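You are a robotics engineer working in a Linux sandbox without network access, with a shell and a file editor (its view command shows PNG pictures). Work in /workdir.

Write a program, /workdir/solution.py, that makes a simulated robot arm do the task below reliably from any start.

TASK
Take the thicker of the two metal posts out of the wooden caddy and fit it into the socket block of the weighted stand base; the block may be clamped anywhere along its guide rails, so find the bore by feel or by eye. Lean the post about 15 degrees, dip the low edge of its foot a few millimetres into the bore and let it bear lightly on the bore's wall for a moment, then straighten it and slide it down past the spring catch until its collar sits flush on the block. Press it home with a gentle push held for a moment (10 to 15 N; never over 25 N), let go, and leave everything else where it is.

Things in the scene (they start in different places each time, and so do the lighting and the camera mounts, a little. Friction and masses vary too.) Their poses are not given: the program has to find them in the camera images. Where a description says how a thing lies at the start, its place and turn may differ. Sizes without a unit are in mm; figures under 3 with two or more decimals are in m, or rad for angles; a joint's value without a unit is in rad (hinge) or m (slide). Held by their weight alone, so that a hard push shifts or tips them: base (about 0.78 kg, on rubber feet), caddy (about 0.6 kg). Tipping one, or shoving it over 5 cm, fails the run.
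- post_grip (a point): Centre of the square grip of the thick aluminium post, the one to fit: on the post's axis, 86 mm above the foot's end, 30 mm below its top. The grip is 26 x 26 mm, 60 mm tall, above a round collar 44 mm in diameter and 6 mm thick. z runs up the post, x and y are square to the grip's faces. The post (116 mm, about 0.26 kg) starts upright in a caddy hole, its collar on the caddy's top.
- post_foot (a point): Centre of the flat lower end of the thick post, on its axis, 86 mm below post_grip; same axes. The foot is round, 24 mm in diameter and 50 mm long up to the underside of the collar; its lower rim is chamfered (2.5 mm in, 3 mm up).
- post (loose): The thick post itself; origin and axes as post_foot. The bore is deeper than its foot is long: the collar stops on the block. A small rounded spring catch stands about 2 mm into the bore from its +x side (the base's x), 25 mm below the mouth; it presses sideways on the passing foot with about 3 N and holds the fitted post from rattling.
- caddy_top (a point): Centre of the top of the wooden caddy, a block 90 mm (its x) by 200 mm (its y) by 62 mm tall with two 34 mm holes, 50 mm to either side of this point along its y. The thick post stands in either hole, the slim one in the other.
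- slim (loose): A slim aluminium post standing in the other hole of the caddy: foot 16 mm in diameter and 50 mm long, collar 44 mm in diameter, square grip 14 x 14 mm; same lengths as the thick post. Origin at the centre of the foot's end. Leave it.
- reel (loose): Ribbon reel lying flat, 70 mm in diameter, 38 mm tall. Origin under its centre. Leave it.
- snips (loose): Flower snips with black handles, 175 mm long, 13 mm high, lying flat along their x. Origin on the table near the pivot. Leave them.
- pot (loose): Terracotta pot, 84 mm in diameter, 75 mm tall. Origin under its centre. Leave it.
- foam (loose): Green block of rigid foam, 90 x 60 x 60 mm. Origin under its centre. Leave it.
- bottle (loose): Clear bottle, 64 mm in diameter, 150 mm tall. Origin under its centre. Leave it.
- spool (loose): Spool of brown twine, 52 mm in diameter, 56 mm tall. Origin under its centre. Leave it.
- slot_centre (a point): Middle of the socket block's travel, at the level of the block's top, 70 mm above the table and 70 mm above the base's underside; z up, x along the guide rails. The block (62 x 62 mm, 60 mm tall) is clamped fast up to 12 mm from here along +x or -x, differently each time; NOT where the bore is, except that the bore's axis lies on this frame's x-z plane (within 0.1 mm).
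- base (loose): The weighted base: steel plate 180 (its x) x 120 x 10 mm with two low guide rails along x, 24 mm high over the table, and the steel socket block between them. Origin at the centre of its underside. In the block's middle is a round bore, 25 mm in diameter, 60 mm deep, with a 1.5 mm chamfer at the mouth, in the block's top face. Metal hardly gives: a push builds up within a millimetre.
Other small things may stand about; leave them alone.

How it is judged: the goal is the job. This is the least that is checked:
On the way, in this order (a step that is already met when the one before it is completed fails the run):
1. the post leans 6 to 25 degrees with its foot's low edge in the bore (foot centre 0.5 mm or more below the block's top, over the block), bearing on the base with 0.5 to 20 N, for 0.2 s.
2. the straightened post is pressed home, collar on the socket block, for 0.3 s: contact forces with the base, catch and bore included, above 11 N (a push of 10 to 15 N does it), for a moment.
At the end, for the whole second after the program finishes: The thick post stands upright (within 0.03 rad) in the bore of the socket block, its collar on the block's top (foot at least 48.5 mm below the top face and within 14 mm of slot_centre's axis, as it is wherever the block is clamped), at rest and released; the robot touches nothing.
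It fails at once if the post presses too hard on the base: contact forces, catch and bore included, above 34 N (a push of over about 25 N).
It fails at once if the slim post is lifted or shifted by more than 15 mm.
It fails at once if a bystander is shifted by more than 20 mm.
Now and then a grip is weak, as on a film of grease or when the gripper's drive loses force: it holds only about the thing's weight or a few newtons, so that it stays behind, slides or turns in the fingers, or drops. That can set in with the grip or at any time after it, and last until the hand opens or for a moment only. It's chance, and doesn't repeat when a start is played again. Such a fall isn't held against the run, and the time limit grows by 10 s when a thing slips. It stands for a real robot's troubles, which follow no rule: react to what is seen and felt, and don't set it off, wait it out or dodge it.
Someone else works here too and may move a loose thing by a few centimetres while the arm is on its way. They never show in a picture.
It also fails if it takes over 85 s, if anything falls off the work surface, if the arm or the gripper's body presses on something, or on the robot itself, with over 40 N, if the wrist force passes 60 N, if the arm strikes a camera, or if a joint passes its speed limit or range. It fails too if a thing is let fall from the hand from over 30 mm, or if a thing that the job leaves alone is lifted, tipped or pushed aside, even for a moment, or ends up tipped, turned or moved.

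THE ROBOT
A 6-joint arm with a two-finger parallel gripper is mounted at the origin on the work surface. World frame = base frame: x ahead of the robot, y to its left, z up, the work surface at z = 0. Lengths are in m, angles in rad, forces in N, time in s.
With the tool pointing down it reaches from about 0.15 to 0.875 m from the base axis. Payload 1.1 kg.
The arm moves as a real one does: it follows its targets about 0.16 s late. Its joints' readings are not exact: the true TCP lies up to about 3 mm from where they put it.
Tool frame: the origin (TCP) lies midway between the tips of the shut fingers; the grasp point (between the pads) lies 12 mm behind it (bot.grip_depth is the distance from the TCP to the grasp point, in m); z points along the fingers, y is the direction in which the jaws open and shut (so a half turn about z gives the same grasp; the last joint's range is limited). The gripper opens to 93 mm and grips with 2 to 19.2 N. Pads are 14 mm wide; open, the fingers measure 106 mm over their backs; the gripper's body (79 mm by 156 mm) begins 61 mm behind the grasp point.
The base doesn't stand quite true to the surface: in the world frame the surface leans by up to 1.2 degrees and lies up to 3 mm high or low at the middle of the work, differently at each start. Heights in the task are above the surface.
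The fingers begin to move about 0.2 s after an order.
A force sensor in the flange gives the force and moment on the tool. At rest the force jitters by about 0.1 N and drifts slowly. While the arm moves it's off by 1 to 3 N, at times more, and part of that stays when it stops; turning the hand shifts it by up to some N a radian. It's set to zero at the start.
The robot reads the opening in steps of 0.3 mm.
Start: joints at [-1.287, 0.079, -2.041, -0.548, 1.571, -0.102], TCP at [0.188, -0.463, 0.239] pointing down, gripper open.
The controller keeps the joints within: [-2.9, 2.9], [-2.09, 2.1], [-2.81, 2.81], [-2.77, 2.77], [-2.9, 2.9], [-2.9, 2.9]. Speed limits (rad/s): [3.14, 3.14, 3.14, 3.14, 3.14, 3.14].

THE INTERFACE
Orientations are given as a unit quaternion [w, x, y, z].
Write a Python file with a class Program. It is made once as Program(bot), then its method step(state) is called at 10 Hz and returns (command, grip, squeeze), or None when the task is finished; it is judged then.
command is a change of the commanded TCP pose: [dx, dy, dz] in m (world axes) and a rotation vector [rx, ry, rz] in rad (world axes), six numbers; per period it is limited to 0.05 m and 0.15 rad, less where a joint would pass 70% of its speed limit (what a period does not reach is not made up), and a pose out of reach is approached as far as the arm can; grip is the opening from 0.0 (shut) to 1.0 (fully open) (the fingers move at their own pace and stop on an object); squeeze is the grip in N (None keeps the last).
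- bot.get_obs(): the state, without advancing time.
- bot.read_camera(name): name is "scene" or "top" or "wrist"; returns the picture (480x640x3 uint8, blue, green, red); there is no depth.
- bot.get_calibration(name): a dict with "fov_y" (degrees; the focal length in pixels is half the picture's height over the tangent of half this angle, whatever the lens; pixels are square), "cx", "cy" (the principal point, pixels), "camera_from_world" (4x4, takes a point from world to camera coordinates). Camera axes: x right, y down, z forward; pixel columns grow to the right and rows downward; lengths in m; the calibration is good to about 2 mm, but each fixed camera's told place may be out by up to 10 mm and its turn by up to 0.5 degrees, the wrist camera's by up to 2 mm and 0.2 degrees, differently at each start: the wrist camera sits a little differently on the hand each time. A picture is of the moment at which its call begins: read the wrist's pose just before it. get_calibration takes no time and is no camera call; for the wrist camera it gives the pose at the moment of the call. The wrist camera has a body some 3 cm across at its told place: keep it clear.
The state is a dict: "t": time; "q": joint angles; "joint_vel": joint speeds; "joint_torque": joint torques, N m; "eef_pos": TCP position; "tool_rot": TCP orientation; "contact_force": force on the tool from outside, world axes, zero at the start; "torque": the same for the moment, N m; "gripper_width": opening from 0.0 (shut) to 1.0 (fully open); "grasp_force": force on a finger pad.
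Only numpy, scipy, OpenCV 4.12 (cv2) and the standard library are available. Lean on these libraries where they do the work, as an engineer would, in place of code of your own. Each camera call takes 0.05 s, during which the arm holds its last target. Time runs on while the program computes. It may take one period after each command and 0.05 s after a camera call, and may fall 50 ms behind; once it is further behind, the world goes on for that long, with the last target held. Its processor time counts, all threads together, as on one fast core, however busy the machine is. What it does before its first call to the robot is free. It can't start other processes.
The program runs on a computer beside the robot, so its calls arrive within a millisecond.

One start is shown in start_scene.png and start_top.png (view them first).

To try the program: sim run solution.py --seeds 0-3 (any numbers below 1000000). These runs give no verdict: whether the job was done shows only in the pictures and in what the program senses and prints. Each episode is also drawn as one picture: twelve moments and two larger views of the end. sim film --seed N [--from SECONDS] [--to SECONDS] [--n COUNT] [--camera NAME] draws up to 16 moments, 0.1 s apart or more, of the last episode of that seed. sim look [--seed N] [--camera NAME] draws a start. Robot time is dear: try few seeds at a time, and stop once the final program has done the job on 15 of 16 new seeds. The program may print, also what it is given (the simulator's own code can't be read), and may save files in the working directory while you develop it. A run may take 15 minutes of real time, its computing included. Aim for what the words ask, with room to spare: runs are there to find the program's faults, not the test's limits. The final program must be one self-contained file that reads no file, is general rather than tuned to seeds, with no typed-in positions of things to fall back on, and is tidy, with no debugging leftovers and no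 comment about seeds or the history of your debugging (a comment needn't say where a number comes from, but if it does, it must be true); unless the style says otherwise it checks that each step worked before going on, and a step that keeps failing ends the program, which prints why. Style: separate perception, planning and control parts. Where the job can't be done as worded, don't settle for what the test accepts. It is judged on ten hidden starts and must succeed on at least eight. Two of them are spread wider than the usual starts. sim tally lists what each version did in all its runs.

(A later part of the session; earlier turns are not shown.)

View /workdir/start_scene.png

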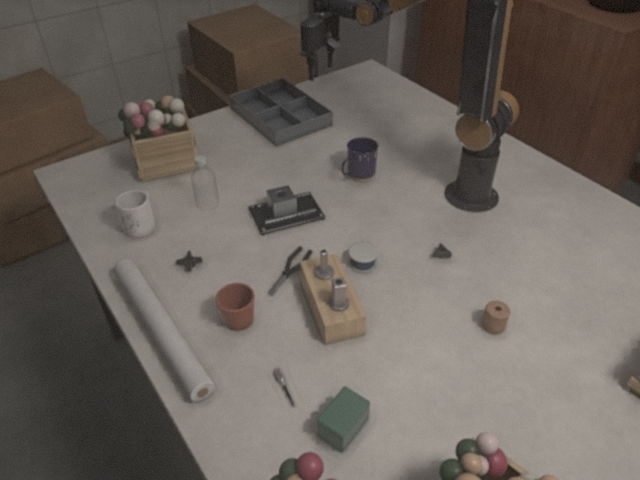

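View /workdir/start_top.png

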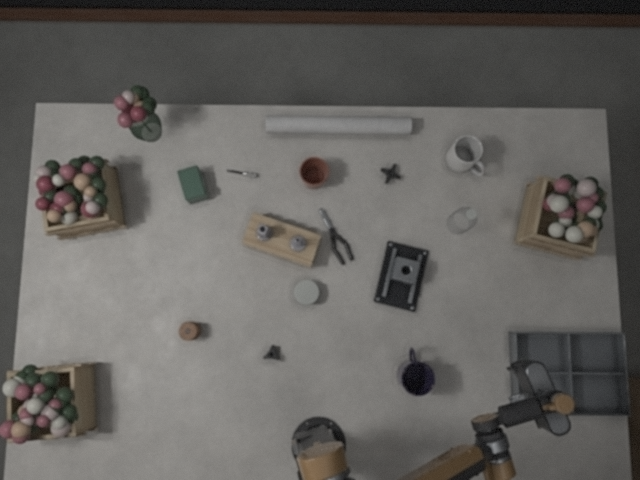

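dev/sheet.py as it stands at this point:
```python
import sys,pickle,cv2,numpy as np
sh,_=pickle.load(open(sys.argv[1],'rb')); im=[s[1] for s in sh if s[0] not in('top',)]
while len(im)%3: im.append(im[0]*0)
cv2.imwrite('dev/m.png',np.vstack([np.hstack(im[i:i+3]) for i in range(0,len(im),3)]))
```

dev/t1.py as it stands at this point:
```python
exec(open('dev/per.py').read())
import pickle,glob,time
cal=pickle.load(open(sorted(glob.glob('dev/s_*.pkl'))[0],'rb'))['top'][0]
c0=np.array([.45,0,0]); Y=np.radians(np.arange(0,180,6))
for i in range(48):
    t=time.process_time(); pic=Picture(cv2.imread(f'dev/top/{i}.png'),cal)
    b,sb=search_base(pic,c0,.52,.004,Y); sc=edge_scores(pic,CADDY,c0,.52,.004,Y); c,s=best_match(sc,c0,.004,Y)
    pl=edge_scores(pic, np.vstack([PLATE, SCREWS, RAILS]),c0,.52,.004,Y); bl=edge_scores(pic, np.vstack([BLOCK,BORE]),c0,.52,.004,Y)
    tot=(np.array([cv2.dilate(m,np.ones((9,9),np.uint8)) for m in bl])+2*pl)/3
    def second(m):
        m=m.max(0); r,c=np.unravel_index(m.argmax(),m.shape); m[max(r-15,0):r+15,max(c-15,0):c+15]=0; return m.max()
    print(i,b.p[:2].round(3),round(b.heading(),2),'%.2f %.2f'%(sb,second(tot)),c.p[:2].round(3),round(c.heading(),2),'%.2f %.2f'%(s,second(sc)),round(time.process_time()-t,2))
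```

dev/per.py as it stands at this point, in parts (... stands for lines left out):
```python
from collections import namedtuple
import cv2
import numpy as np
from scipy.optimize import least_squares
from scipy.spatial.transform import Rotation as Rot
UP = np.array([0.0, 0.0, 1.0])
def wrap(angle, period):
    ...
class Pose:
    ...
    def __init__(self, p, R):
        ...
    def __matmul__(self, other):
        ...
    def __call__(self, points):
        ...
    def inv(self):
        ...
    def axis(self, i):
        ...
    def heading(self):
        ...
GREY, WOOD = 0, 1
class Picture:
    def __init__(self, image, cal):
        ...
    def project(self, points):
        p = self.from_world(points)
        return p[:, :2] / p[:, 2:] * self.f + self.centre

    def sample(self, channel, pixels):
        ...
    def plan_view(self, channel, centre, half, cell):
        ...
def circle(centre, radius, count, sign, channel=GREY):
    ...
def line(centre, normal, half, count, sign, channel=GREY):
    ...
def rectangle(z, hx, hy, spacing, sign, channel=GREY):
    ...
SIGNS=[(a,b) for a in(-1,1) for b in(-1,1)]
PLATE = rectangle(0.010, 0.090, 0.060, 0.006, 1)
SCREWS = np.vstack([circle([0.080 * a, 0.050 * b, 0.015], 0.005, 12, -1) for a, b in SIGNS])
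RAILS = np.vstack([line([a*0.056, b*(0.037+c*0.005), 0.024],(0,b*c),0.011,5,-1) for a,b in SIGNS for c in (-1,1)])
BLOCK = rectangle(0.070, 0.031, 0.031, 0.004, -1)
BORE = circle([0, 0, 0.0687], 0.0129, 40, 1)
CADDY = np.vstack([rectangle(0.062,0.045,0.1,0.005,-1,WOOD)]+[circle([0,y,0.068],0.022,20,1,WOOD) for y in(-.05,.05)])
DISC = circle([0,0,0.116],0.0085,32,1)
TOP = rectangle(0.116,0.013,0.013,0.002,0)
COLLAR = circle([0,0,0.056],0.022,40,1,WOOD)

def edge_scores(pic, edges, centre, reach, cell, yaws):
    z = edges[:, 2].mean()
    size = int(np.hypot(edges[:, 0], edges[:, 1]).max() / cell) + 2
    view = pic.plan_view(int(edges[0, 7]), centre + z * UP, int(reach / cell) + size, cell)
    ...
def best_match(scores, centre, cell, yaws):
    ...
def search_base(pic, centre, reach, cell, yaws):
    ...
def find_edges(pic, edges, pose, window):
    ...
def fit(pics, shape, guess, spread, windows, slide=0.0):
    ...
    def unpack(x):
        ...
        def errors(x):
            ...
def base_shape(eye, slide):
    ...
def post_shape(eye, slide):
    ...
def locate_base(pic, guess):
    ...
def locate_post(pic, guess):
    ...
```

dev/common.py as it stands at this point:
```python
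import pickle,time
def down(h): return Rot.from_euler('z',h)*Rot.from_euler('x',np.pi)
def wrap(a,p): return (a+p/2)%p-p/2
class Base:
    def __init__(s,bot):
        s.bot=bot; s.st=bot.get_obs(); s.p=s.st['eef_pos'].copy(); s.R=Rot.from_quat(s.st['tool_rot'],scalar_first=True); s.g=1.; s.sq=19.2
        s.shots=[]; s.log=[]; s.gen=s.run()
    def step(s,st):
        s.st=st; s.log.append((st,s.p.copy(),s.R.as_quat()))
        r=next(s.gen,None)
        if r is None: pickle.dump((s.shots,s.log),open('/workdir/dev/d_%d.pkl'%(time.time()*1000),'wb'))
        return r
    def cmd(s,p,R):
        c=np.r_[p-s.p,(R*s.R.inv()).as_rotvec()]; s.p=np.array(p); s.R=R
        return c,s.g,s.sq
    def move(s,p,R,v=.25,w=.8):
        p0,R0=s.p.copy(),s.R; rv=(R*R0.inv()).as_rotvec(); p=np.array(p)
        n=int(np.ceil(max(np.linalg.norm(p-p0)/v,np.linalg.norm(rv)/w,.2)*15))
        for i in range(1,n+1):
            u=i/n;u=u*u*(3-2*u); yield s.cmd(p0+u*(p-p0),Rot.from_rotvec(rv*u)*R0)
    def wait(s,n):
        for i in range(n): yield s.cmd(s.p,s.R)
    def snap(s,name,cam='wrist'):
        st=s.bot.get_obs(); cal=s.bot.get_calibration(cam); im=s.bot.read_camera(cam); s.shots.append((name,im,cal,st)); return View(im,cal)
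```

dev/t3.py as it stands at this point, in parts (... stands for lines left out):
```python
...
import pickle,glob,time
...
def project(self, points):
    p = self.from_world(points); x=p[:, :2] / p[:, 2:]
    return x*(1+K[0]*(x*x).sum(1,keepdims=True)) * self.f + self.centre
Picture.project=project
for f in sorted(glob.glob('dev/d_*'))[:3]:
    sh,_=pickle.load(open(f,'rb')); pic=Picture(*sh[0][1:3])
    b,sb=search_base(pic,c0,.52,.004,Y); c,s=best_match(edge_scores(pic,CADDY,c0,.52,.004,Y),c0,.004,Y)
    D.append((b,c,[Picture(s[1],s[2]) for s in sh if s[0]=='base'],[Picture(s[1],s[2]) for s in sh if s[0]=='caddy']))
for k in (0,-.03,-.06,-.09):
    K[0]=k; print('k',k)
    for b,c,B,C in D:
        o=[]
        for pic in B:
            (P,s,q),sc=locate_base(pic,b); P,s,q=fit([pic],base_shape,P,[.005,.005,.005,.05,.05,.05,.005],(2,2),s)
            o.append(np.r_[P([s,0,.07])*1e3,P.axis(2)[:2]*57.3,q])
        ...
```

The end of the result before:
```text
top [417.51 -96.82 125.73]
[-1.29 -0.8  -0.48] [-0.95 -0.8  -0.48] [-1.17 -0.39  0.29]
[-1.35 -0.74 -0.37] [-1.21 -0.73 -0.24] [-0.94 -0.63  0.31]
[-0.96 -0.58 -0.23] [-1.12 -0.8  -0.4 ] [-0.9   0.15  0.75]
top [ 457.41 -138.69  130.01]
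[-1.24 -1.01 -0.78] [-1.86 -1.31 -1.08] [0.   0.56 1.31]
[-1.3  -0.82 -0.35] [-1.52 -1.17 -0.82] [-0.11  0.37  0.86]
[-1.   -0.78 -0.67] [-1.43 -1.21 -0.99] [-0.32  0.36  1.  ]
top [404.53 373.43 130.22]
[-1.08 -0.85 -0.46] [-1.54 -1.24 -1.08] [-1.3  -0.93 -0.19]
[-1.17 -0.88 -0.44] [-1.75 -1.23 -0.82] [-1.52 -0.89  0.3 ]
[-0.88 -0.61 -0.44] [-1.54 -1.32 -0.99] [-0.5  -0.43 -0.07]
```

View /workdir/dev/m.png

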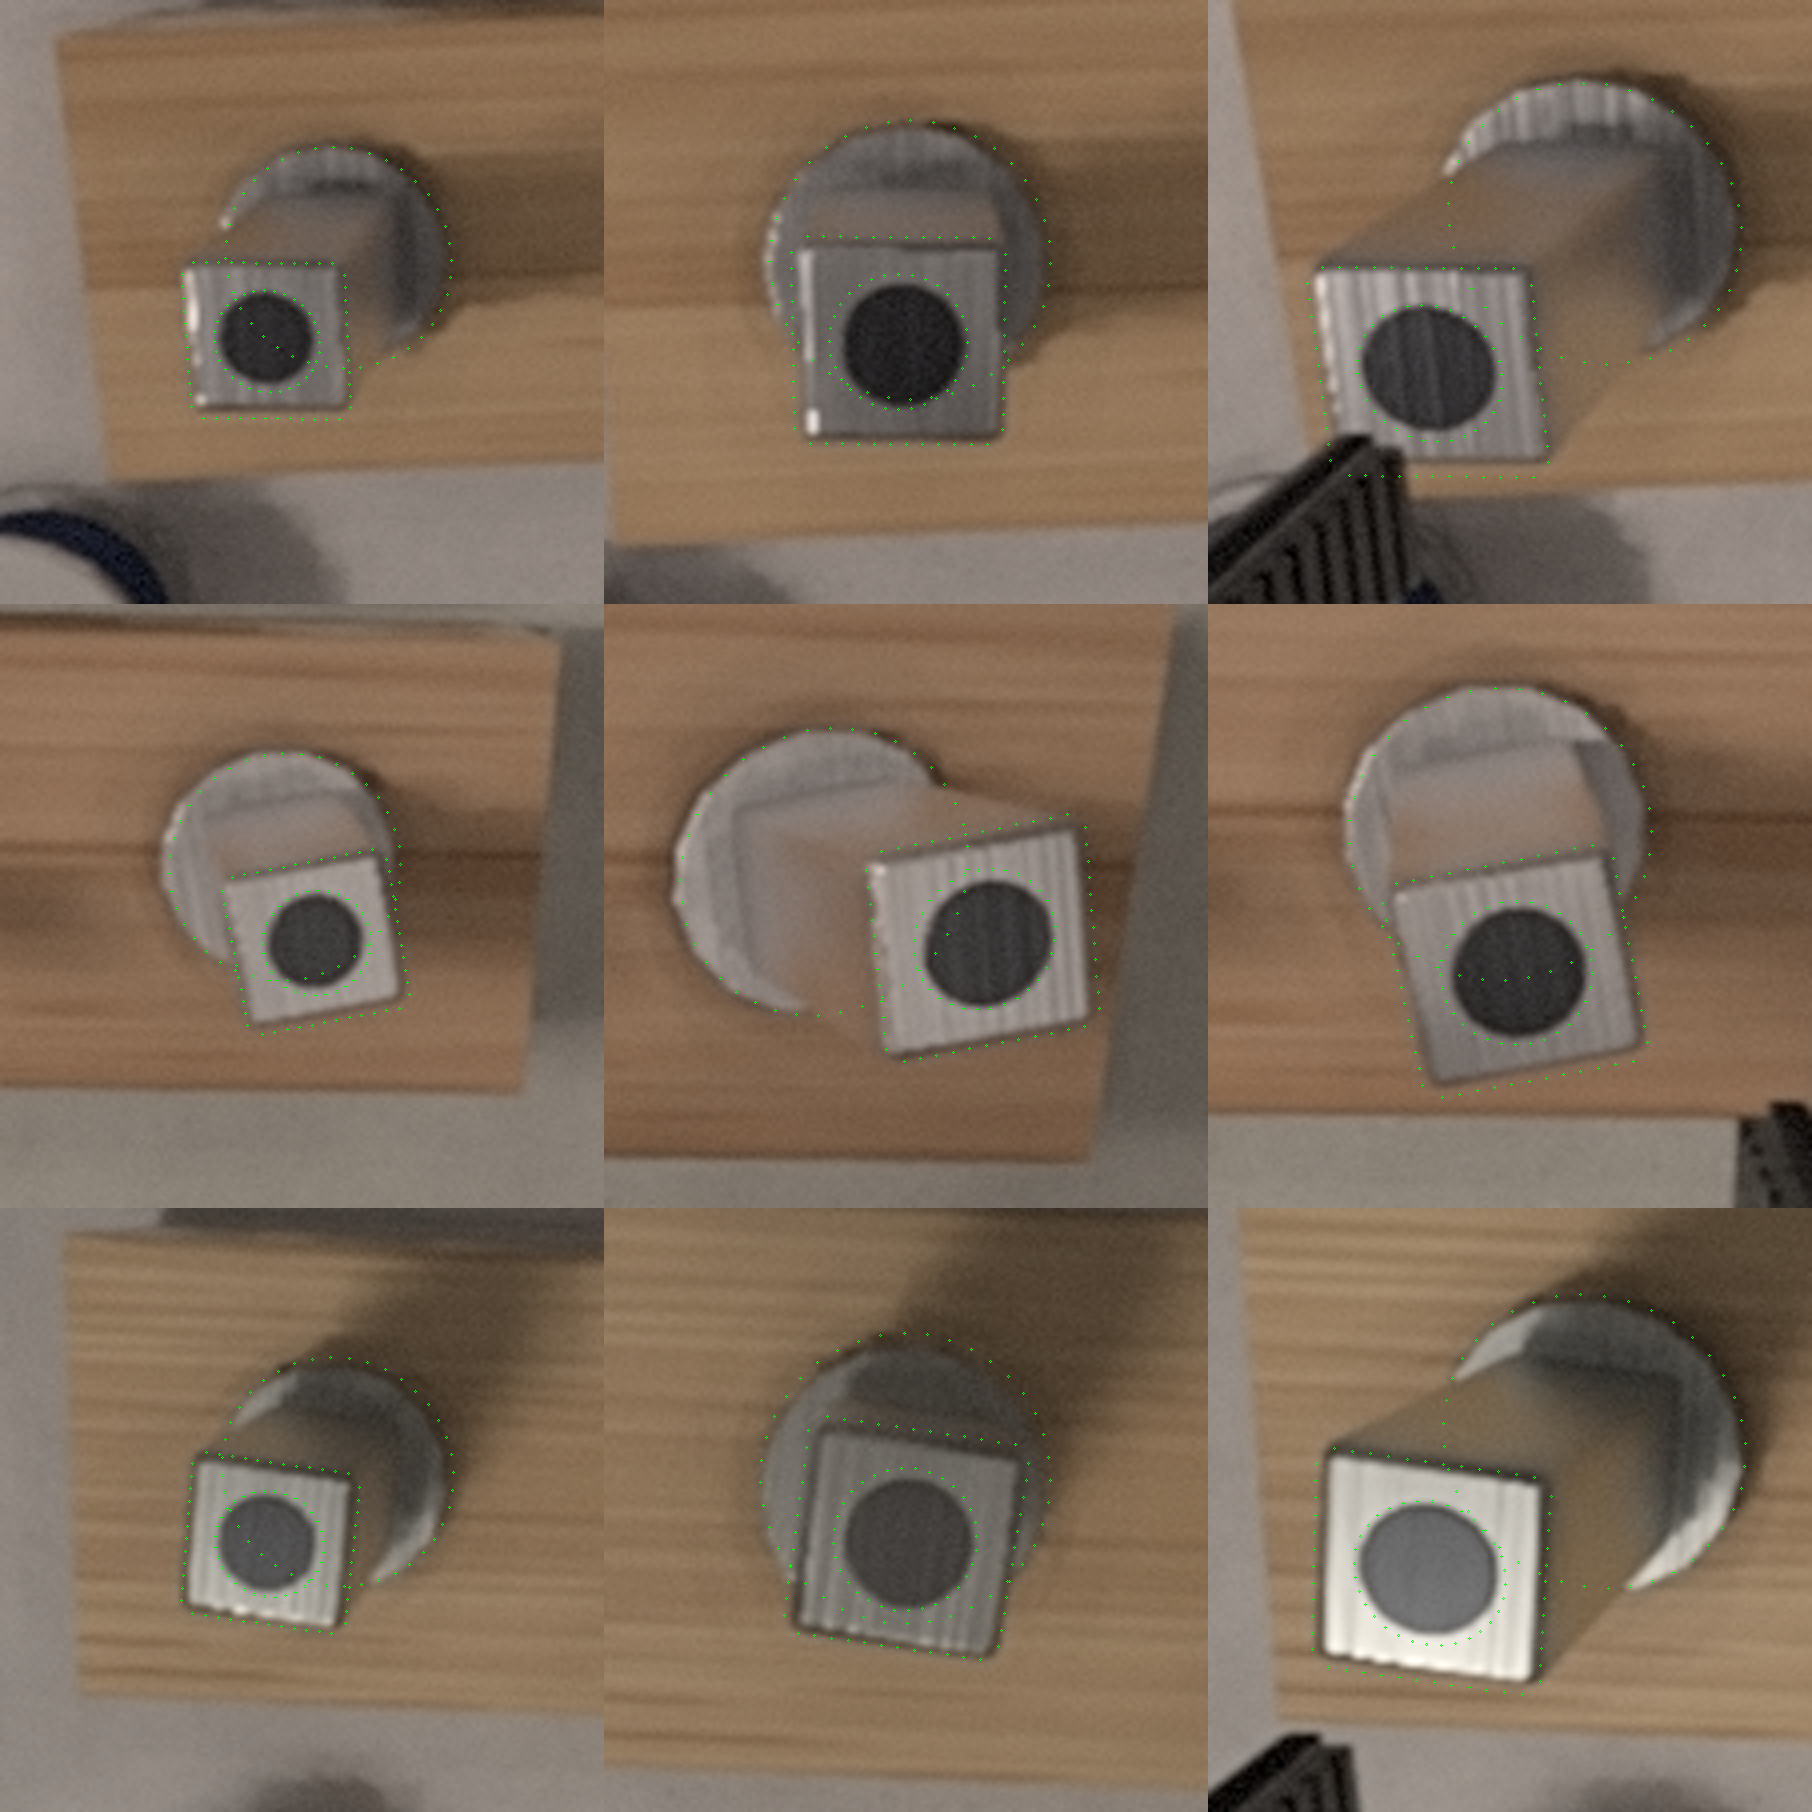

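```bash
cd /workdir; python3 - <<'E'
s=open('dev/per.py').read()
s=s.replace("0.116],0.0085","0.116],0.0078").replace("rectangle(0.116,0.013,0.013,0.002,0)","rectangle(0.116,0.0119,0.0119,0.002,-1)")
s=s.replace("        return p[:, :2] / p[:, 2:] * self.f + self.centre","        x = p[:, :2] / p[:, 2:]\n        return x * (1 - 0.025 * (x * x).sum(1, keepdims=True)) * self.f + self.centre")
open('dev/per.py','w').write(s)
s=open('dev/common.py').read().replace("return View(im,cal)","return Picture(im,cal)")
open('dev/common.py','w').write(s)
E
cat > dev/b2.py <<'E'
np.set_printoptions(precision=2,suppress=True,linewidth=200); cv2.setNumThreads(1)
class Program(Base):
    def tool(s): return Pose(s.st['eef_pos'],Rot.from_quat(s.st['tool_rot'],scalar_first=True))
    def pr(s,tag,f0,t0): print(tag,round(s.st['t'],1),(s.p-s.pp)*1e3,(s.st['eef_pos']-s.pp)*1e3,s.st['contact_force']-f0,(s.st['torque']-t0)*100,round(s.st['grasp_force'],1),round(s.st['gripper_width']*93,1))
    def run(s):
        pic=s.snap('top','top'); c0=np.array([.45,0,0]); Y=np.radians(np.arange(0,180,6))
        b,sb=search_base(pic,c0,.52,.004,Y); c,_=best_match(edge_scores(pic,CADDY,c0,.52,.004,Y),c0,.004,Y)
        az=np.arctan2(c.p[1],c.p[0]); h=az+wrap(c.heading()-az,np.pi)
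        yield from s.move(c.p+[0,0,.24],down(h),v=.4,w=1.2); yield from s.wait(4)
        (P,_,q),sc,cs,cad=locate_post(s.snap('caddy'),c); print(P.p*1e3,q,sc,cs)
        h=az+wrap(P.heading()-az,np.pi/2)
        yield from s.move(P.p+[0,0,.135],down(h)); yield from s.wait(4)
        (P,_,q),sc,cs,cad=locate_post(s.snap('pre'),cad); print(P.p*1e3,q,sc,cs)
        h=az+wrap(P.heading()-az,np.pi/2); s.g=.6
        off=s.st['eef_pos']-s.p
        yield from s.move(P.p+[0,0,.0705]-off,down(h),v=.1); yield from s.wait(4); s.snap('open')
        f0,t0=s.st['contact_force'],s.st['torque']; s.pp=s.p.copy(); s.g=0
        for i in range(12): yield from s.wait(1); s.pr('close',f0,t0)
        s.snap('closed')
        yield from s.move(s.p+[0,0,.085],s.R,v=.12); yield from s.wait(4); s.snap('lifted'); s.pr('lifted',f0,t0)
        az=np.arctan2(b.p[1],b.p[0]); h=az+wrap(b.heading()-az,np.pi); e=np.array([np.cos(h),np.sin(h),0]); n=np.array([-e[1],e[0],0])
        yield from s.move(b.p+[0,0,.19]-.045*e,down(h)); yield from s.wait(4)
        (B,sl,q),sc=locate_base(s.snap('base'),b); bore=B([sl,0,.07]); print(bore*1e3,B.axis(2)*57.3,q,sc)
        yield from s.move(bore+[0,0,.085],down(h)); yield from s.wait(4)
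        (B,sl,q),sc=locate_base(s.snap('hover'),B); print(B([sl,0,.07])*1e3,B.axis(2)*57.3,q,sc)
        L=Rot.from_rotvec(e*.26)
        yield from s.move(bore+[0,0,.01]+L.apply([0,0,.0705]),L*down(h)); yield from s.wait(4)
        (B,sl,q),sc=locate_base(s.snap('lean'),B); print(B([sl,0,.07])*1e3,B.axis(2)*57.3,q,sc)
        yield from s.move(bore+[0,0,.08],down(h)); 
        yield from s.move(bore+[0,0,.0735]+.02*e,down(h)); yield from s.wait(5)
        f0,t0=s.st['contact_force'],s.st['torque']; s.pp=s.p.copy()
        for i in range(60):
            yield s.cmd(s.p-[0,0,.00015],s.R); s.pr('touch',f0,t0)
            if s.st['contact_force'][2]-f0[2]>10: break
        for i in range(8): yield from s.wait(1); s.pr('hold',f0,t0)
        s.snap('touch')
E
cat dev/per.py dev/common.py dev/b2.py > dev/p2.py; sim run dev/p2.py --seeds 3; python3 dev/sheet.py $(ls dev/d_*|tail -1)
```

View /workdir/dev/m.png

```text
seed 3: ran (25.55 s, 0.55 s of it while the program computed)
  peaks (forces smoothed over 0.04 s; joint_speed as a share of its limit): {'wrist_N': 6.02, 'joint_speed': 0.36}; upsets: ['base was moved 25 mm at 12.5 s']
  printed:
    [402.89 146.65   1.14] 0.8275862068965517 0.7366205 [np.float32(0.5387514), np.float32(0.9118519)]
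    [404.37 144.06   4.56] 0.7844827586206896 0.66396034 [np.float32(0.47064817), np.float32(0.9184432)]
    close 8.4 [0. 0. 0.] [ 0.23 -0.6   0.95] [ 0.01 -0.07 -0.26] [-0.77  0.52  0.42] 0.0 55.8
    close 8.6 [0. 0. 0.] [ 0.22 -0.6   0.91] [ 0.01 -0.31 -0.37] [-0.54  0.22  0.38] 0.0 55.8
    close 8.7 [0. 0. 0.] [ 0.19 -0.59  0.85] [ 0.1  -0.03 -0.14] [-0.49  0.54  0.25] 0.0 37.3
    close 8.8 [0. 0. 0.] [ 0.17 -0.54  0.85] [-0.1   0.18 -0.09] [-2.35 -0.3   1.24] 19.2 25.7
    close 8.8 [0. 0. 0.] [ 0.16 -0.55  0.84] [-0.23 -0.01  0.08] [-2.7   1.68  0.63] 19.2 25.7
    close 8.9 [0. 0. 0.] [ 0.17 -0.55  0.84] [-0.55  0.2   0.21] [-2.14  1.49  0.28] 19.2 25.7
    close 9.1 [0. 0. 0.] [ 0.16 -0.55  0.83] [-0.44  0.43 -0.12] [-1.17  1.25  0.29] 19.2 25.7
    close 9.2 [0. 0. 0.] [ 0.17 -0.55  0.84] [-0.35  0.09  0.06] [-2.01  0.81 -0.24] 19.2 25.7
    close 9.2 [0. 0. 0.] [ 0.16 -0.55  0.83] [-0.47  0.27  0.04] [-2.17  0.33  0.57] 19.2 25.7
    close 9.3 [0. 0. 0.] [ 0.17 -0.54  0.83] [-0.48  0.32  0.11] [-2.29  1.92 -0.15] 19.2 25.7
    close 9.4 [0. 0. 0.] [ 0.16 -0.54  0.83] [-0.17 -0.08  0.23] [-2.18  1.73  0.79] 19.2 25.7
    close 9.6 [0. 0. 0.] [ 0.16 -0.54  0.83] [-0.48  0.25  0.1 ] [-1.7   1.47  0.35] 19.2 25.7
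    lifted 11.1 [ 0.  0. 85.] [-0.1  -0.71 85.33] [ 0.36  0.14 -3.06] [ 0.99 -1.08  0.23] 19.2 25.7
    [ 502.63 -241.48   66.37] [-1.89 -0.29 57.27] 0.875 0.7612462
    [ 501.11 -241.08   64.06] [-1.42 -0.34 57.28] 0.6594827586206896 0.6082842
    [ 501.59 -242.05   64.04] [-0.7  -0.74 57.29] 0.5905172413793104 0.5407832
    touch 17.5 [ 0.    0.   -0.15] [ 0.08 -0.7   0.85] [0.2  0.03 0.3 ] [-0.72  0.54  0.03] 19.2 25.7
    touch 17.6 [ 0.   0.  -0.3] [ 0.16 -0.71  0.91] [0.48 0.11 0.35] [-0.07  0.18 -0.35] 19.2 25.7
    touch 17.7 [ 0.    0.   -0.45] [ 0.21 -0.7   0.77] [0.6  0.18 0.28] [-0.04 -0.12  0.47] 19.2 25.7
    touch 17.8 [ 0.   0.  -0.6] [ 0.21 -0.69  0.52] [0.28 0.13 0.48] [ 0.07 -0.34  0.33] 19.2 25.7
    touch 17.9 [ 0.    0.   -0.75] [ 0.28 -0.72  0.42] [ 0.27 -0.14  0.31] [0.44 0.16 0.97] 19.2 25.7
    touch 18.0 [ 0.   0.  -0.9] [ 0.32 -0.73  0.28] [0.55 0.12 0.33] [0.67 0.43 0.44] 19.2 25.7
    touch 18.1 [ 0.    0.   -1.05] [ 0.37 -0.75  0.19] [ 0.12 -0.02  0.29] [ 0.2  -0.53  0.55] 19.2 25.7
    touch 18.2 [ 0.   0.  -1.2] [ 0.41 -0.78  0.08] [ 0.49 -0.11  0.58] [-0.16  0.41  0.29] 19.2 25.7
    touch 18.3 [ 0.    0.   -1.35] [ 0.46 -0.79 -0.02] [0.68 0.07 0.22] [-0.85 -0.4   0.88] 19.2 25.7
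    touch 18.4 [ 0.   0.  -1.5] [ 0.49 -0.83 -0.14] [ 0.51 -0.32  0.45] [-0.35 -0.34 -0.21] 19.2 25.7
    touch 18.5 [ 0.    0.   -1.65] [ 0.54 -0.86 -0.23] [ 0.63 -0.31  0.35] [-0.48  0.39 -0.07] 19.2 25.7
    touch 18.6 [ 0.   0.  -1.8] [ 0.54 -0.84 -0.36] [ 0.69 -0.2   0.32] [-0.89 -0.44  0.06] 19.2 25.7
    touch 18.7 [ 0.    0.   -1.95] [ 0.34 -0.74 -0.74] [0.27 0.15 0.06] [-0.3   1.13  0.39] 19.2 25.7
    touch 18.8 [ 0.   0.  -2.1] [ 0.26 -0.69 -0.97] [0.39 0.01 0.26] [ 0.03 -0.5   0.48] 19.2 25.7
    touch 18.9 [ 0.    0.   -2.25] [ 0.23 -0.66 -1.17] [ 0.6  -0.18  0.44] [-0.38  0.4   0.25] 19.2 25.7
    touch 19.0 [ 0.   0.  -2.4] [ 0.21 -0.65 -1.33] [ 0.66 -0.13  0.22] [-0.91  0.08  0.27] 19.2 25.7
    touch 19.1 [ 0.    0.   -2.55] [ 0.19 -0.65 -1.5 ] [ 0.59 -0.19  0.18] [-0.77 -0.11  0.28] 19.2 25.7
    touch 19.2 [ 0.   0.  -2.7] [ 0.17 -0.63 -1.66] [ 0.61 -0.27 -0.05] [-0.73 -1.12  0.45] 19.2 25.7
    touch 19.3 [ 0.    0.   -2.85] [ 0.17 -0.64 -1.81] [ 0.32 -0.12  0.43] [-0.35 -0.14  0.23] 19.2 25.7
    touch 19.4 [ 0.  0. -3.] [ 0.18 -0.64 -1.95] [ 0.35 -0.51  0.21] [-1.38  0.26  0.24] 19.2 25.7
    touch 19.5 [ 0.    0.   -3.15] [ 0.16 -0.64 -2.12] [ 0.17 -0.6   0.4 ] [-0.45 -0.12  0.46] 19.2 25.7
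    touch 19.6 [ 0.   0.  -3.3] [ 0.17 -0.63 -2.26] [ 0.27 -0.46  0.27] [-1.06  0.44  0.02] 19.2 25.7
    touch 19.7 [ 0.    0.   -3.45] [ 0.15 -0.66 -2.43] [ 0.65 -0.29  0.46] [-0.88 -0.03 -0.1 ] 19.2 25.7
    touch 19.8 [ 0.   0.  -3.6] [ 0.16 -0.66 -2.56] [ 0.33 -0.42  0.31] [-0.47  0.65 -0.02] 19.2 25.7
    touch 19.9 [ 0.    0.   -3.75] [ 0.16 -0.66 -2.71] [ 0.21 -0.15  0.68] [ 0.09 -0.6   0.29] 19.2 25.7
    touch 20.0 [ 0.   0.  -3.9] [ 0.16 -0.65 -2.87] [0.21 0.21 0.92] [-0.01  0.14  0.33] 19.2 25.7
    touch 20.1 [ 0.    0.   -4.05] [ 0.16 -0.64 -3.03] [ 0.47 -0.23  0.32] [-0.88  0.22  0.44] 19.2 25.7
    touch 20.2 [ 0.   0.  -4.2] [ 0.14 -0.65 -3.18] [ 0.32 -0.06  0.42] [-0.48 -0.62  0.07] 19.2 25.7
    touch 20.3 [ 0.    0.   -4.35] [ 0.15 -0.65 -3.33] [ 0.09 -0.    0.49] [ 0.08 -0.3   0.06] 19.2 25.7
    touch 20.4 [ 0.   0.  -4.5] [ 0.14 -0.66 -3.48] [0.02 0.02 0.33] [-1.1   0.03  0.41] 19.2 25.7
    touch 20.5 [ 0.    0.   -4.65] [ 0.14 -0.66 -3.63] [ 0.03 -0.03  0.2 ] [-0.33 -0.2   0.28] 19.2 25.7
    touch 20.6 [ 0.   0.  -4.8] [ 0.15 -0.65 -3.77] [ 0.11 -0.24  0.32] [-0.86 -0.11  0.13] 19.2 25.7
    touch 20.7 [ 0.    0.   -4.95] [ 0.16 -0.66 -3.91] [-0.02 -0.22  0.49] [ 0.02 -0.22  0.95] 19.2 25.7
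    touch 20.8 [ 0.   0.  -5.1] [ 0.14 -0.65 -4.09] [-0.01  0.    0.47] [-0.49  0.44 -0.03] 19.2 25.7
    touch 20.9 [ 0.    0.   -5.25] [ 0.14 -0.64 -4.23] [ 0.19 -0.34  0.09] [ 0.1   0.35 -0.14] 19.2 25.7
    touch 21.0 [ 0.   0.  -5.4] [ 0.15 -0.64 -4.39] [0.24 0.03 0.38] [-0.2   0.05  0.62] 19.2 25.7
    touch 21.1 [ 0.    0.   -5.55] [ 0.15 -0.66 -4.51] [ 0.08 -0.15  0.45] [-0.74  0.12  0.37] 19.2 25.7
    touch 21.2 [ 0.   0.  -5.7] [ 0.15 -0.65 -4.68] [ 0.44 -0.05  0.27] [-1.06  0.15 -0.04] 19.2 25.7
    touch 21.3 [ 0.    0.   -5.85] [ 0.14 -0.66 -4.81] [ 0.07 -0.32  0.48] [-0.06  0.31 -0.49] 19.2 25.7
    touch 21.4 [ 0.  0. -6.] [ 0.16 -0.66 -4.96] [ 0.21 -0.57  0.56] [-1.53  0.16  0.16] 19.2 25.7
    touch 21.5 [ 0.    0.   -6.15] [ 0.15 -0.65 -5.11] [ 0.22 -0.31  0.42] [-0.75 -0.88  0.4 ] 19.2 25.7
    touch 21.6 [ 0.   0.  -6.3] [ 0.15 -0.66 -5.27] [ 0.04 -0.14  0.44] [-0.78  0.39  0.69] 19.2 25.7
    touch 21.7 [ 0.    0.   -6.45] [ 0.17 -0.65 -5.41] [ 0.39 -0.25  0.51] [-0.6  -0.15  0.67] 19.2 25.7
    touch 21.8 [ 0.   0.  -6.6] [ 0.15 -0.67 -5.57] [ 0.34 -0.44  0.38] [-0.97  0.38 -0.51] 19.2 25.7
    touch 21.9 [ 0.    0.   -6.75] [ 0.16 -0.66 -5.72] [ 0.49 -0.2   0.33] [-0.59 -0.52 -0.14] 19.2 25.7
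    touch 22.0 [ 0.   0.  -6.9] [ 0.17 -0.64 -5.86] [ 0.41 -0.23  0.34] [-0.47 -0.04 -0.42] 19.2 25.7
    touch 22.1 [ 0.    0.   -7.05] [ 0.17 -0.63 -6.02] [ 0.21 -0.22  0.48] [-1.01  0.78  0.24] 19.2 25.7
    touch 22.2 [ 0.   0.  -7.2] [ 0.16 -0.63 -6.19] [ 0.13 -0.08  0.36] [-0.23 -0.21  0.39] 19.2 25.7
    touch 22.3 [ 0.    0.   -7.35] [ 0.16 -0.65 -6.32] [ 0.24 -0.26  0.41] [ 0.55 -0.13  0.91] 19.2 25.7
    touch 22.4 [ 0.   0.  -7.5] [ 0.17 -0.64 -6.46] [ 0.02 -0.15  0.43] [ 0.15 -0.77  0.32] 19.2 25.7
    touch 22.5 [ 0.    0.   -7.65] [ 0.17 -0.64 -6.62] [ 0.38 -0.19  0.46] [-0.07  0.21 -0.28] 19.2 25.7
    touch 22.6 [ 0.   0.  -7.8] [ 0.19 -0.66 -6.73] [ 0.15 -0.23  1.06] [0.44 2.21 0.36] 19.2 25.7
    touch 22.7 [ 0.    0.   -7.95] [ 0.26 -0.69 -6.76] [-0.06 -0.05  1.35] [2.05 4.03 0.8 ] 19.2 25.7
    touch 22.8 [ 0.   0.  -8.1] [ 0.35 -0.74 -6.77] [ 0.21 -0.14  1.89] [3.66 6.28 0.71] 19.2 25.7
    touch 22.9 [ 0.    0.   -8.25] [ 0.42 -0.78 -6.78] [-0.16  0.14  2.63] [6.05 9.3  0.84] 19.2 25.7
    touch 23.0 [ 0.   0.  -8.4] [ 0.49 -0.83 -6.81] [-0.16  0.02  3.34] [ 8.88 12.43  0.85] 19.2 25.7
    touch 23.1 [ 0.    0.   -8.55] [ 0.59 -0.85 -6.83] [-0.47  0.4   4.42] [11.95 17.23  0.48] 19.2 25.7
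    touch 23.2 [ 0.   0.  -8.7] [ 0.67 -0.9  -6.84] [-0.26  0.52  5.2 ] [15.5  21.06  0.99] 19.2 25.7
    touch 23.3 [ 0.    0.   -8.85] [ 0.76 -0.97 -6.85] [-0.18  0.53  6.37] [19.78 25.88  0.98] 19.2 25.7
    touch 23.4 [ 0.  0. -9.] [ 0.85 -1.   -6.88] [-0.57  0.65  7.69] [23.53 31.75  0.89] 19.2 25.7
    hold 23.5 [ 0.  0. -9.] [ 0.93 -1.04 -6.9 ] [-0.7   0.65  8.59] [26.09 36.42  0.58] 19.2 25.7
    hold 23.6 [ 0.  0. -9.] [ 0.96 -1.08 -6.89] [-0.95  0.79  8.82] [26.23 37.19  1.22] 19.2 25.7
    hold 23.7 [ 0.  0. -9.] [ 0.96 -1.08 -6.9 ] [-1.06  1.01  8.91] [27.06 38.13  0.66] 19.2 25.7
    hold 23.8 [ 0.  0. -9.] [ 0.97 -1.07 -6.89] [-0.93  1.    8.99] [27.29 37.39  0.86] 19.2 25.7
    hold 23.9 [ 0.  0. -9.] [ 0.95 -1.08 -6.89] [-0.74  0.91  9.01] [26.51 37.85  1.03] 19.2 25.7
    hold 24.0 [ 0.  0. -9.] [ 0.97 -1.08 -6.88] [-0.9   0.93  8.9 ] [27.36 37.98  0.9 ] 19.2 25.7
    hold 24.1 [ 0.  0. -9.] [ 0.95 -1.05 -6.91] [-1.08  0.79  9.06] [27.54 38.19  0.81] 19.2 25.7
    hold 24.2 [ 0.  0. -9.] [ 0.96 -1.08 -6.9 ] [-0.85  0.95  8.84] [26.86 38.48  1.07] 19.2 25.7
seed 3 drawn, picture: /workdir/pics/film_6_3.png
1 run
```

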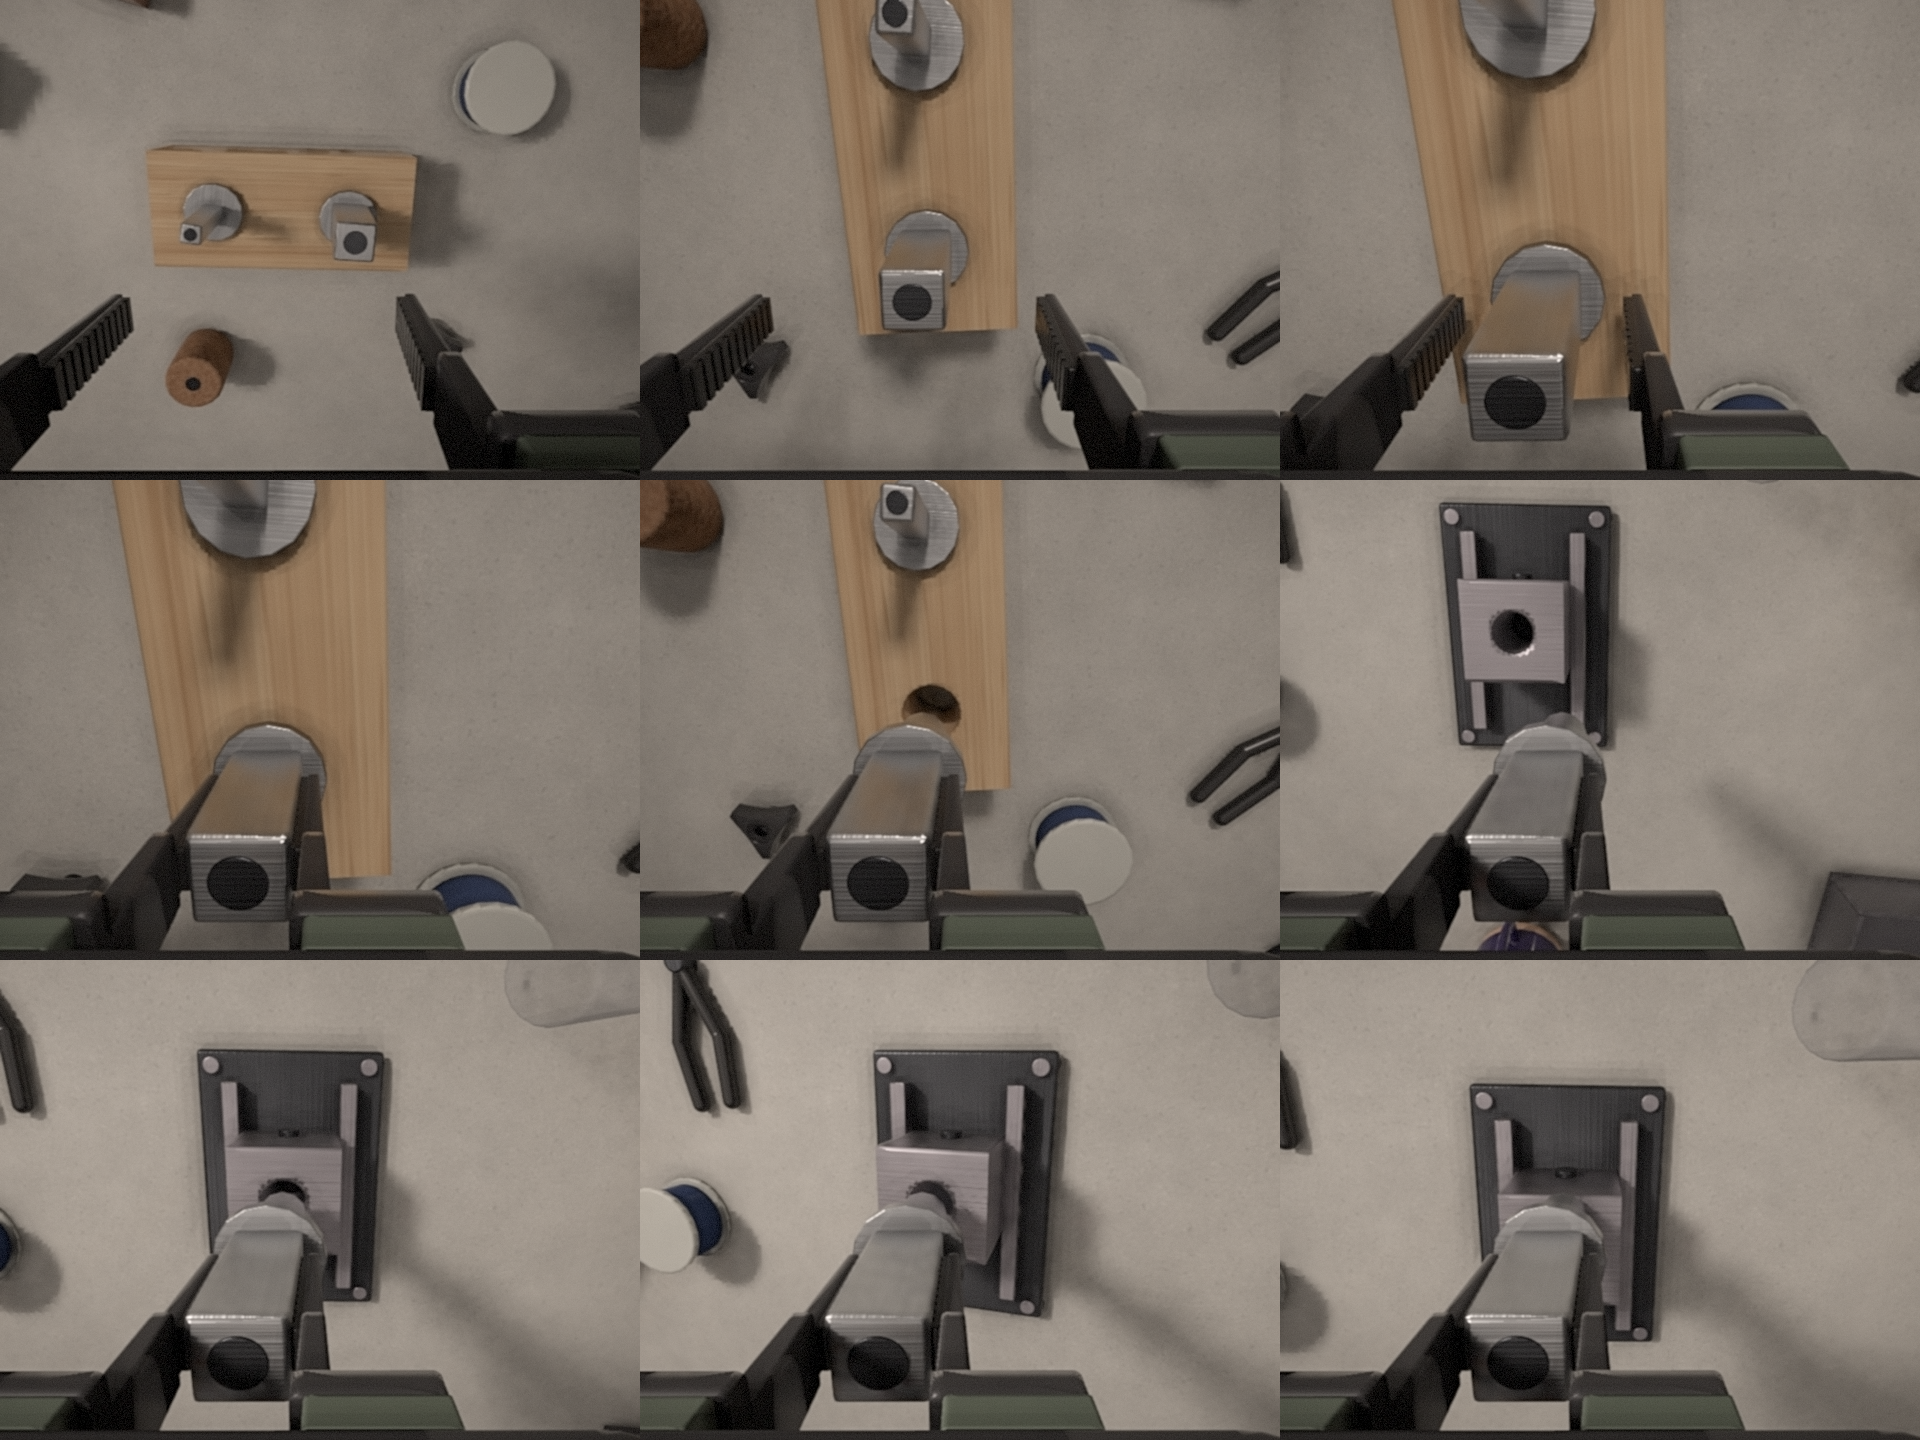

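```bash
cd /workdir; cat > dev/t5.py <<'E'
import pickle,glob,cv2,numpy as np
np.set_printoptions(precision=2,suppress=True,linewidth=200)
for f in sorted(glob.glob('dev/d_*')):
    sh,_=pickle.load(open(f,'rb')); im=np.mean([s[1].mean(2) for s in sh[(2 if sh[1][0]=='scene' else 1):][:(8 if sh[1][0]=='scene' else 2)]],0); o=[]
    for c in range(10,640,30):
        p=im[460:480,c-8:c+8].mean(1); d=-np.diff(p); i=d.argmax(); i=min(max(i,2),len(d)-3); w=np.maximum(d[i-2:i+3],0); o.append(460.5+(w*np.arange(i-2,i+3)).sum()/w.sum())
    print(np.array(o))
cv2.imwrite('dev/m.png',np.vstack([np.hstack([cv2.resize(s[1][210:470,160:360],None,fx=3.2,fy=3.2,interpolation=cv2.INTER_CUBIC) for s in r]) for r in (sh[4:7],sh[7:10])]))
E
python3 dev/t5.py
cat > dev/t6.py <<'E'
exec(open('dev/t3.py').read().split('for k in (0,')[0])
K[0]=-.025; V=[]
for b,c,B,C in D:
    for pic in B:
        (P,s,q),sc=locate_base(pic,b)
        if q>.7: V.append((pic,P,s))
sh,_=pickle.load(open(sorted(glob.glob('dev/d_*'))[3],'rb')); b,_=search_base(Picture(*sh[0][1:3]),c0,.52,.004,Y); pic=Picture(*sh[6][1:3]); (P,s,q),sc=locate_base(pic,b); V.append((pic,P,s))
M=[]
for pic,P,s in V:
    P,s,q=fit([pic],base_shape,P,[.005,.005,.005,.05,.05,.05,.005],(2,2),s); E,m=base_shape(P.inv()(pic.eye),s); M.append((pic,P,E,m,*find_edges(pic,E,P,2)))
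nP,nS,nB=len(PLATE),len(SCREWS),len(BLOCK)
def res(z):
    K[0]=z[0]; out=[]
    for i,(pic,P,E,m,q,n,ok) in enumerate(M):
        x=z[8+7*i:15+7*i]; X=E[:,:3].copy(); X[:,0]+=m*x[6]; N=E[:,3:6]
        top=X[:nP,2]>.005
        X[:nP]+=N[:nP]*np.where(top,z[1],z[2])[:,None]; X[nP:nP+nS]+=N[nP:nP+nS]*z[3]+[0,0,z[4]]; X[nP+nS:nP+nS+nB]+=N[nP+nS:nP+nS+nB]*z[5]; X[nP+nS+nB:]+=N[nP+nS+nB:]*z[6]+[0,0,z[7]]
        out.append(((pic.project(Pose(P.p+x[:3],Rot.from_rotvec(x[3:6])*P.R)(X))-q)*n).sum(1)[ok])
    return np.concatenate(out)
r=least_squares(res,np.r_[-.025,np.zeros(7+7*len(M))],loss='cauchy',f_scale=.4,x_scale='jac',max_nfev=30); z=r.x
print(z[0],z[1:8]*1e3,np.median(abs(r.fun)), np.sqrt(np.linalg.inv(r.jac.T@r.jac)[0,0])*.35)
for i,(pic,P,E,m,*_) in enumerate(M):
    x=z[8+7*i:15+7*i]; Q=Pose(P.p+x[:3],Rot.from_rotvec(x[3:6])*P.R); print(Q([V[i][2]+x[6],0,.07])*1e3,Q.axis(2)[:2]*57.3)
E
python3 dev/t6.py
```

View /workdir/dev/m.png

```text
[475.82 472.9  472.92 472.99 473.06 473.43 473.06 473.45 473.47 473.49 473.49 473.68 473.72 473.84 473.97 474.86 475.4  475.62 472.71 472.69 472.92]
[476.82 476.51 476.29 476.34 476.3  476.07 476.06 476.01 475.95 475.93 475.75 475.67 475.51 475.29 475.26 474.86 474.73 464.   473.84 473.57 473.66]
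[472.92 472.76 472.75 472.76 472.54 472.47 472.53 472.3  472.45 472.48 472.45 472.43 472.18 472.08 472.08 471.74 477.11 471.54 470.92 470.88 471.02]
[470.56 470.42 470.42 470.25 470.19 470.18 470.2  470.21 470.23 469.99 469.95 469.97 469.95 469.95 470.03 471.18 471.39 471.62 468.49 468.41 468.24]
-0.012389823584324689 [-0.11 -0.26 -0.   -0.11  0.11  0.07  0.86] 0.2100649680841899 0.0030025005499012577
[567.87 277.87  70.14] [-0.59 -0.98]
[583.65 267.54  69.93] [-0.88 -1.21]
[586.25 268.59  71.69] [-0.38 -0.95]
[585.08 268.26  70.77] [-0.43 -0.71]
[444.94 288.17  75.22] [ 0.29 -0.92]
[443.88 287.08  73.84] [-0.16 -1.3 ]
[445.27 287.04  75.44] [ 0.52 -1.09]
[ 546.13 -290.43   68.81] [ 0.36 -0.62]
[ 545.8  -291.51   68.88] [ 0.41 -1.07]
[ 546.1  -289.75   68.82] [ 0.55 -0.27]
[ 545.51 -290.65   68.26] [ 0.37 -0.32]
[ 502.46 -241.56   65.72] [-1.7 -0.3]
```

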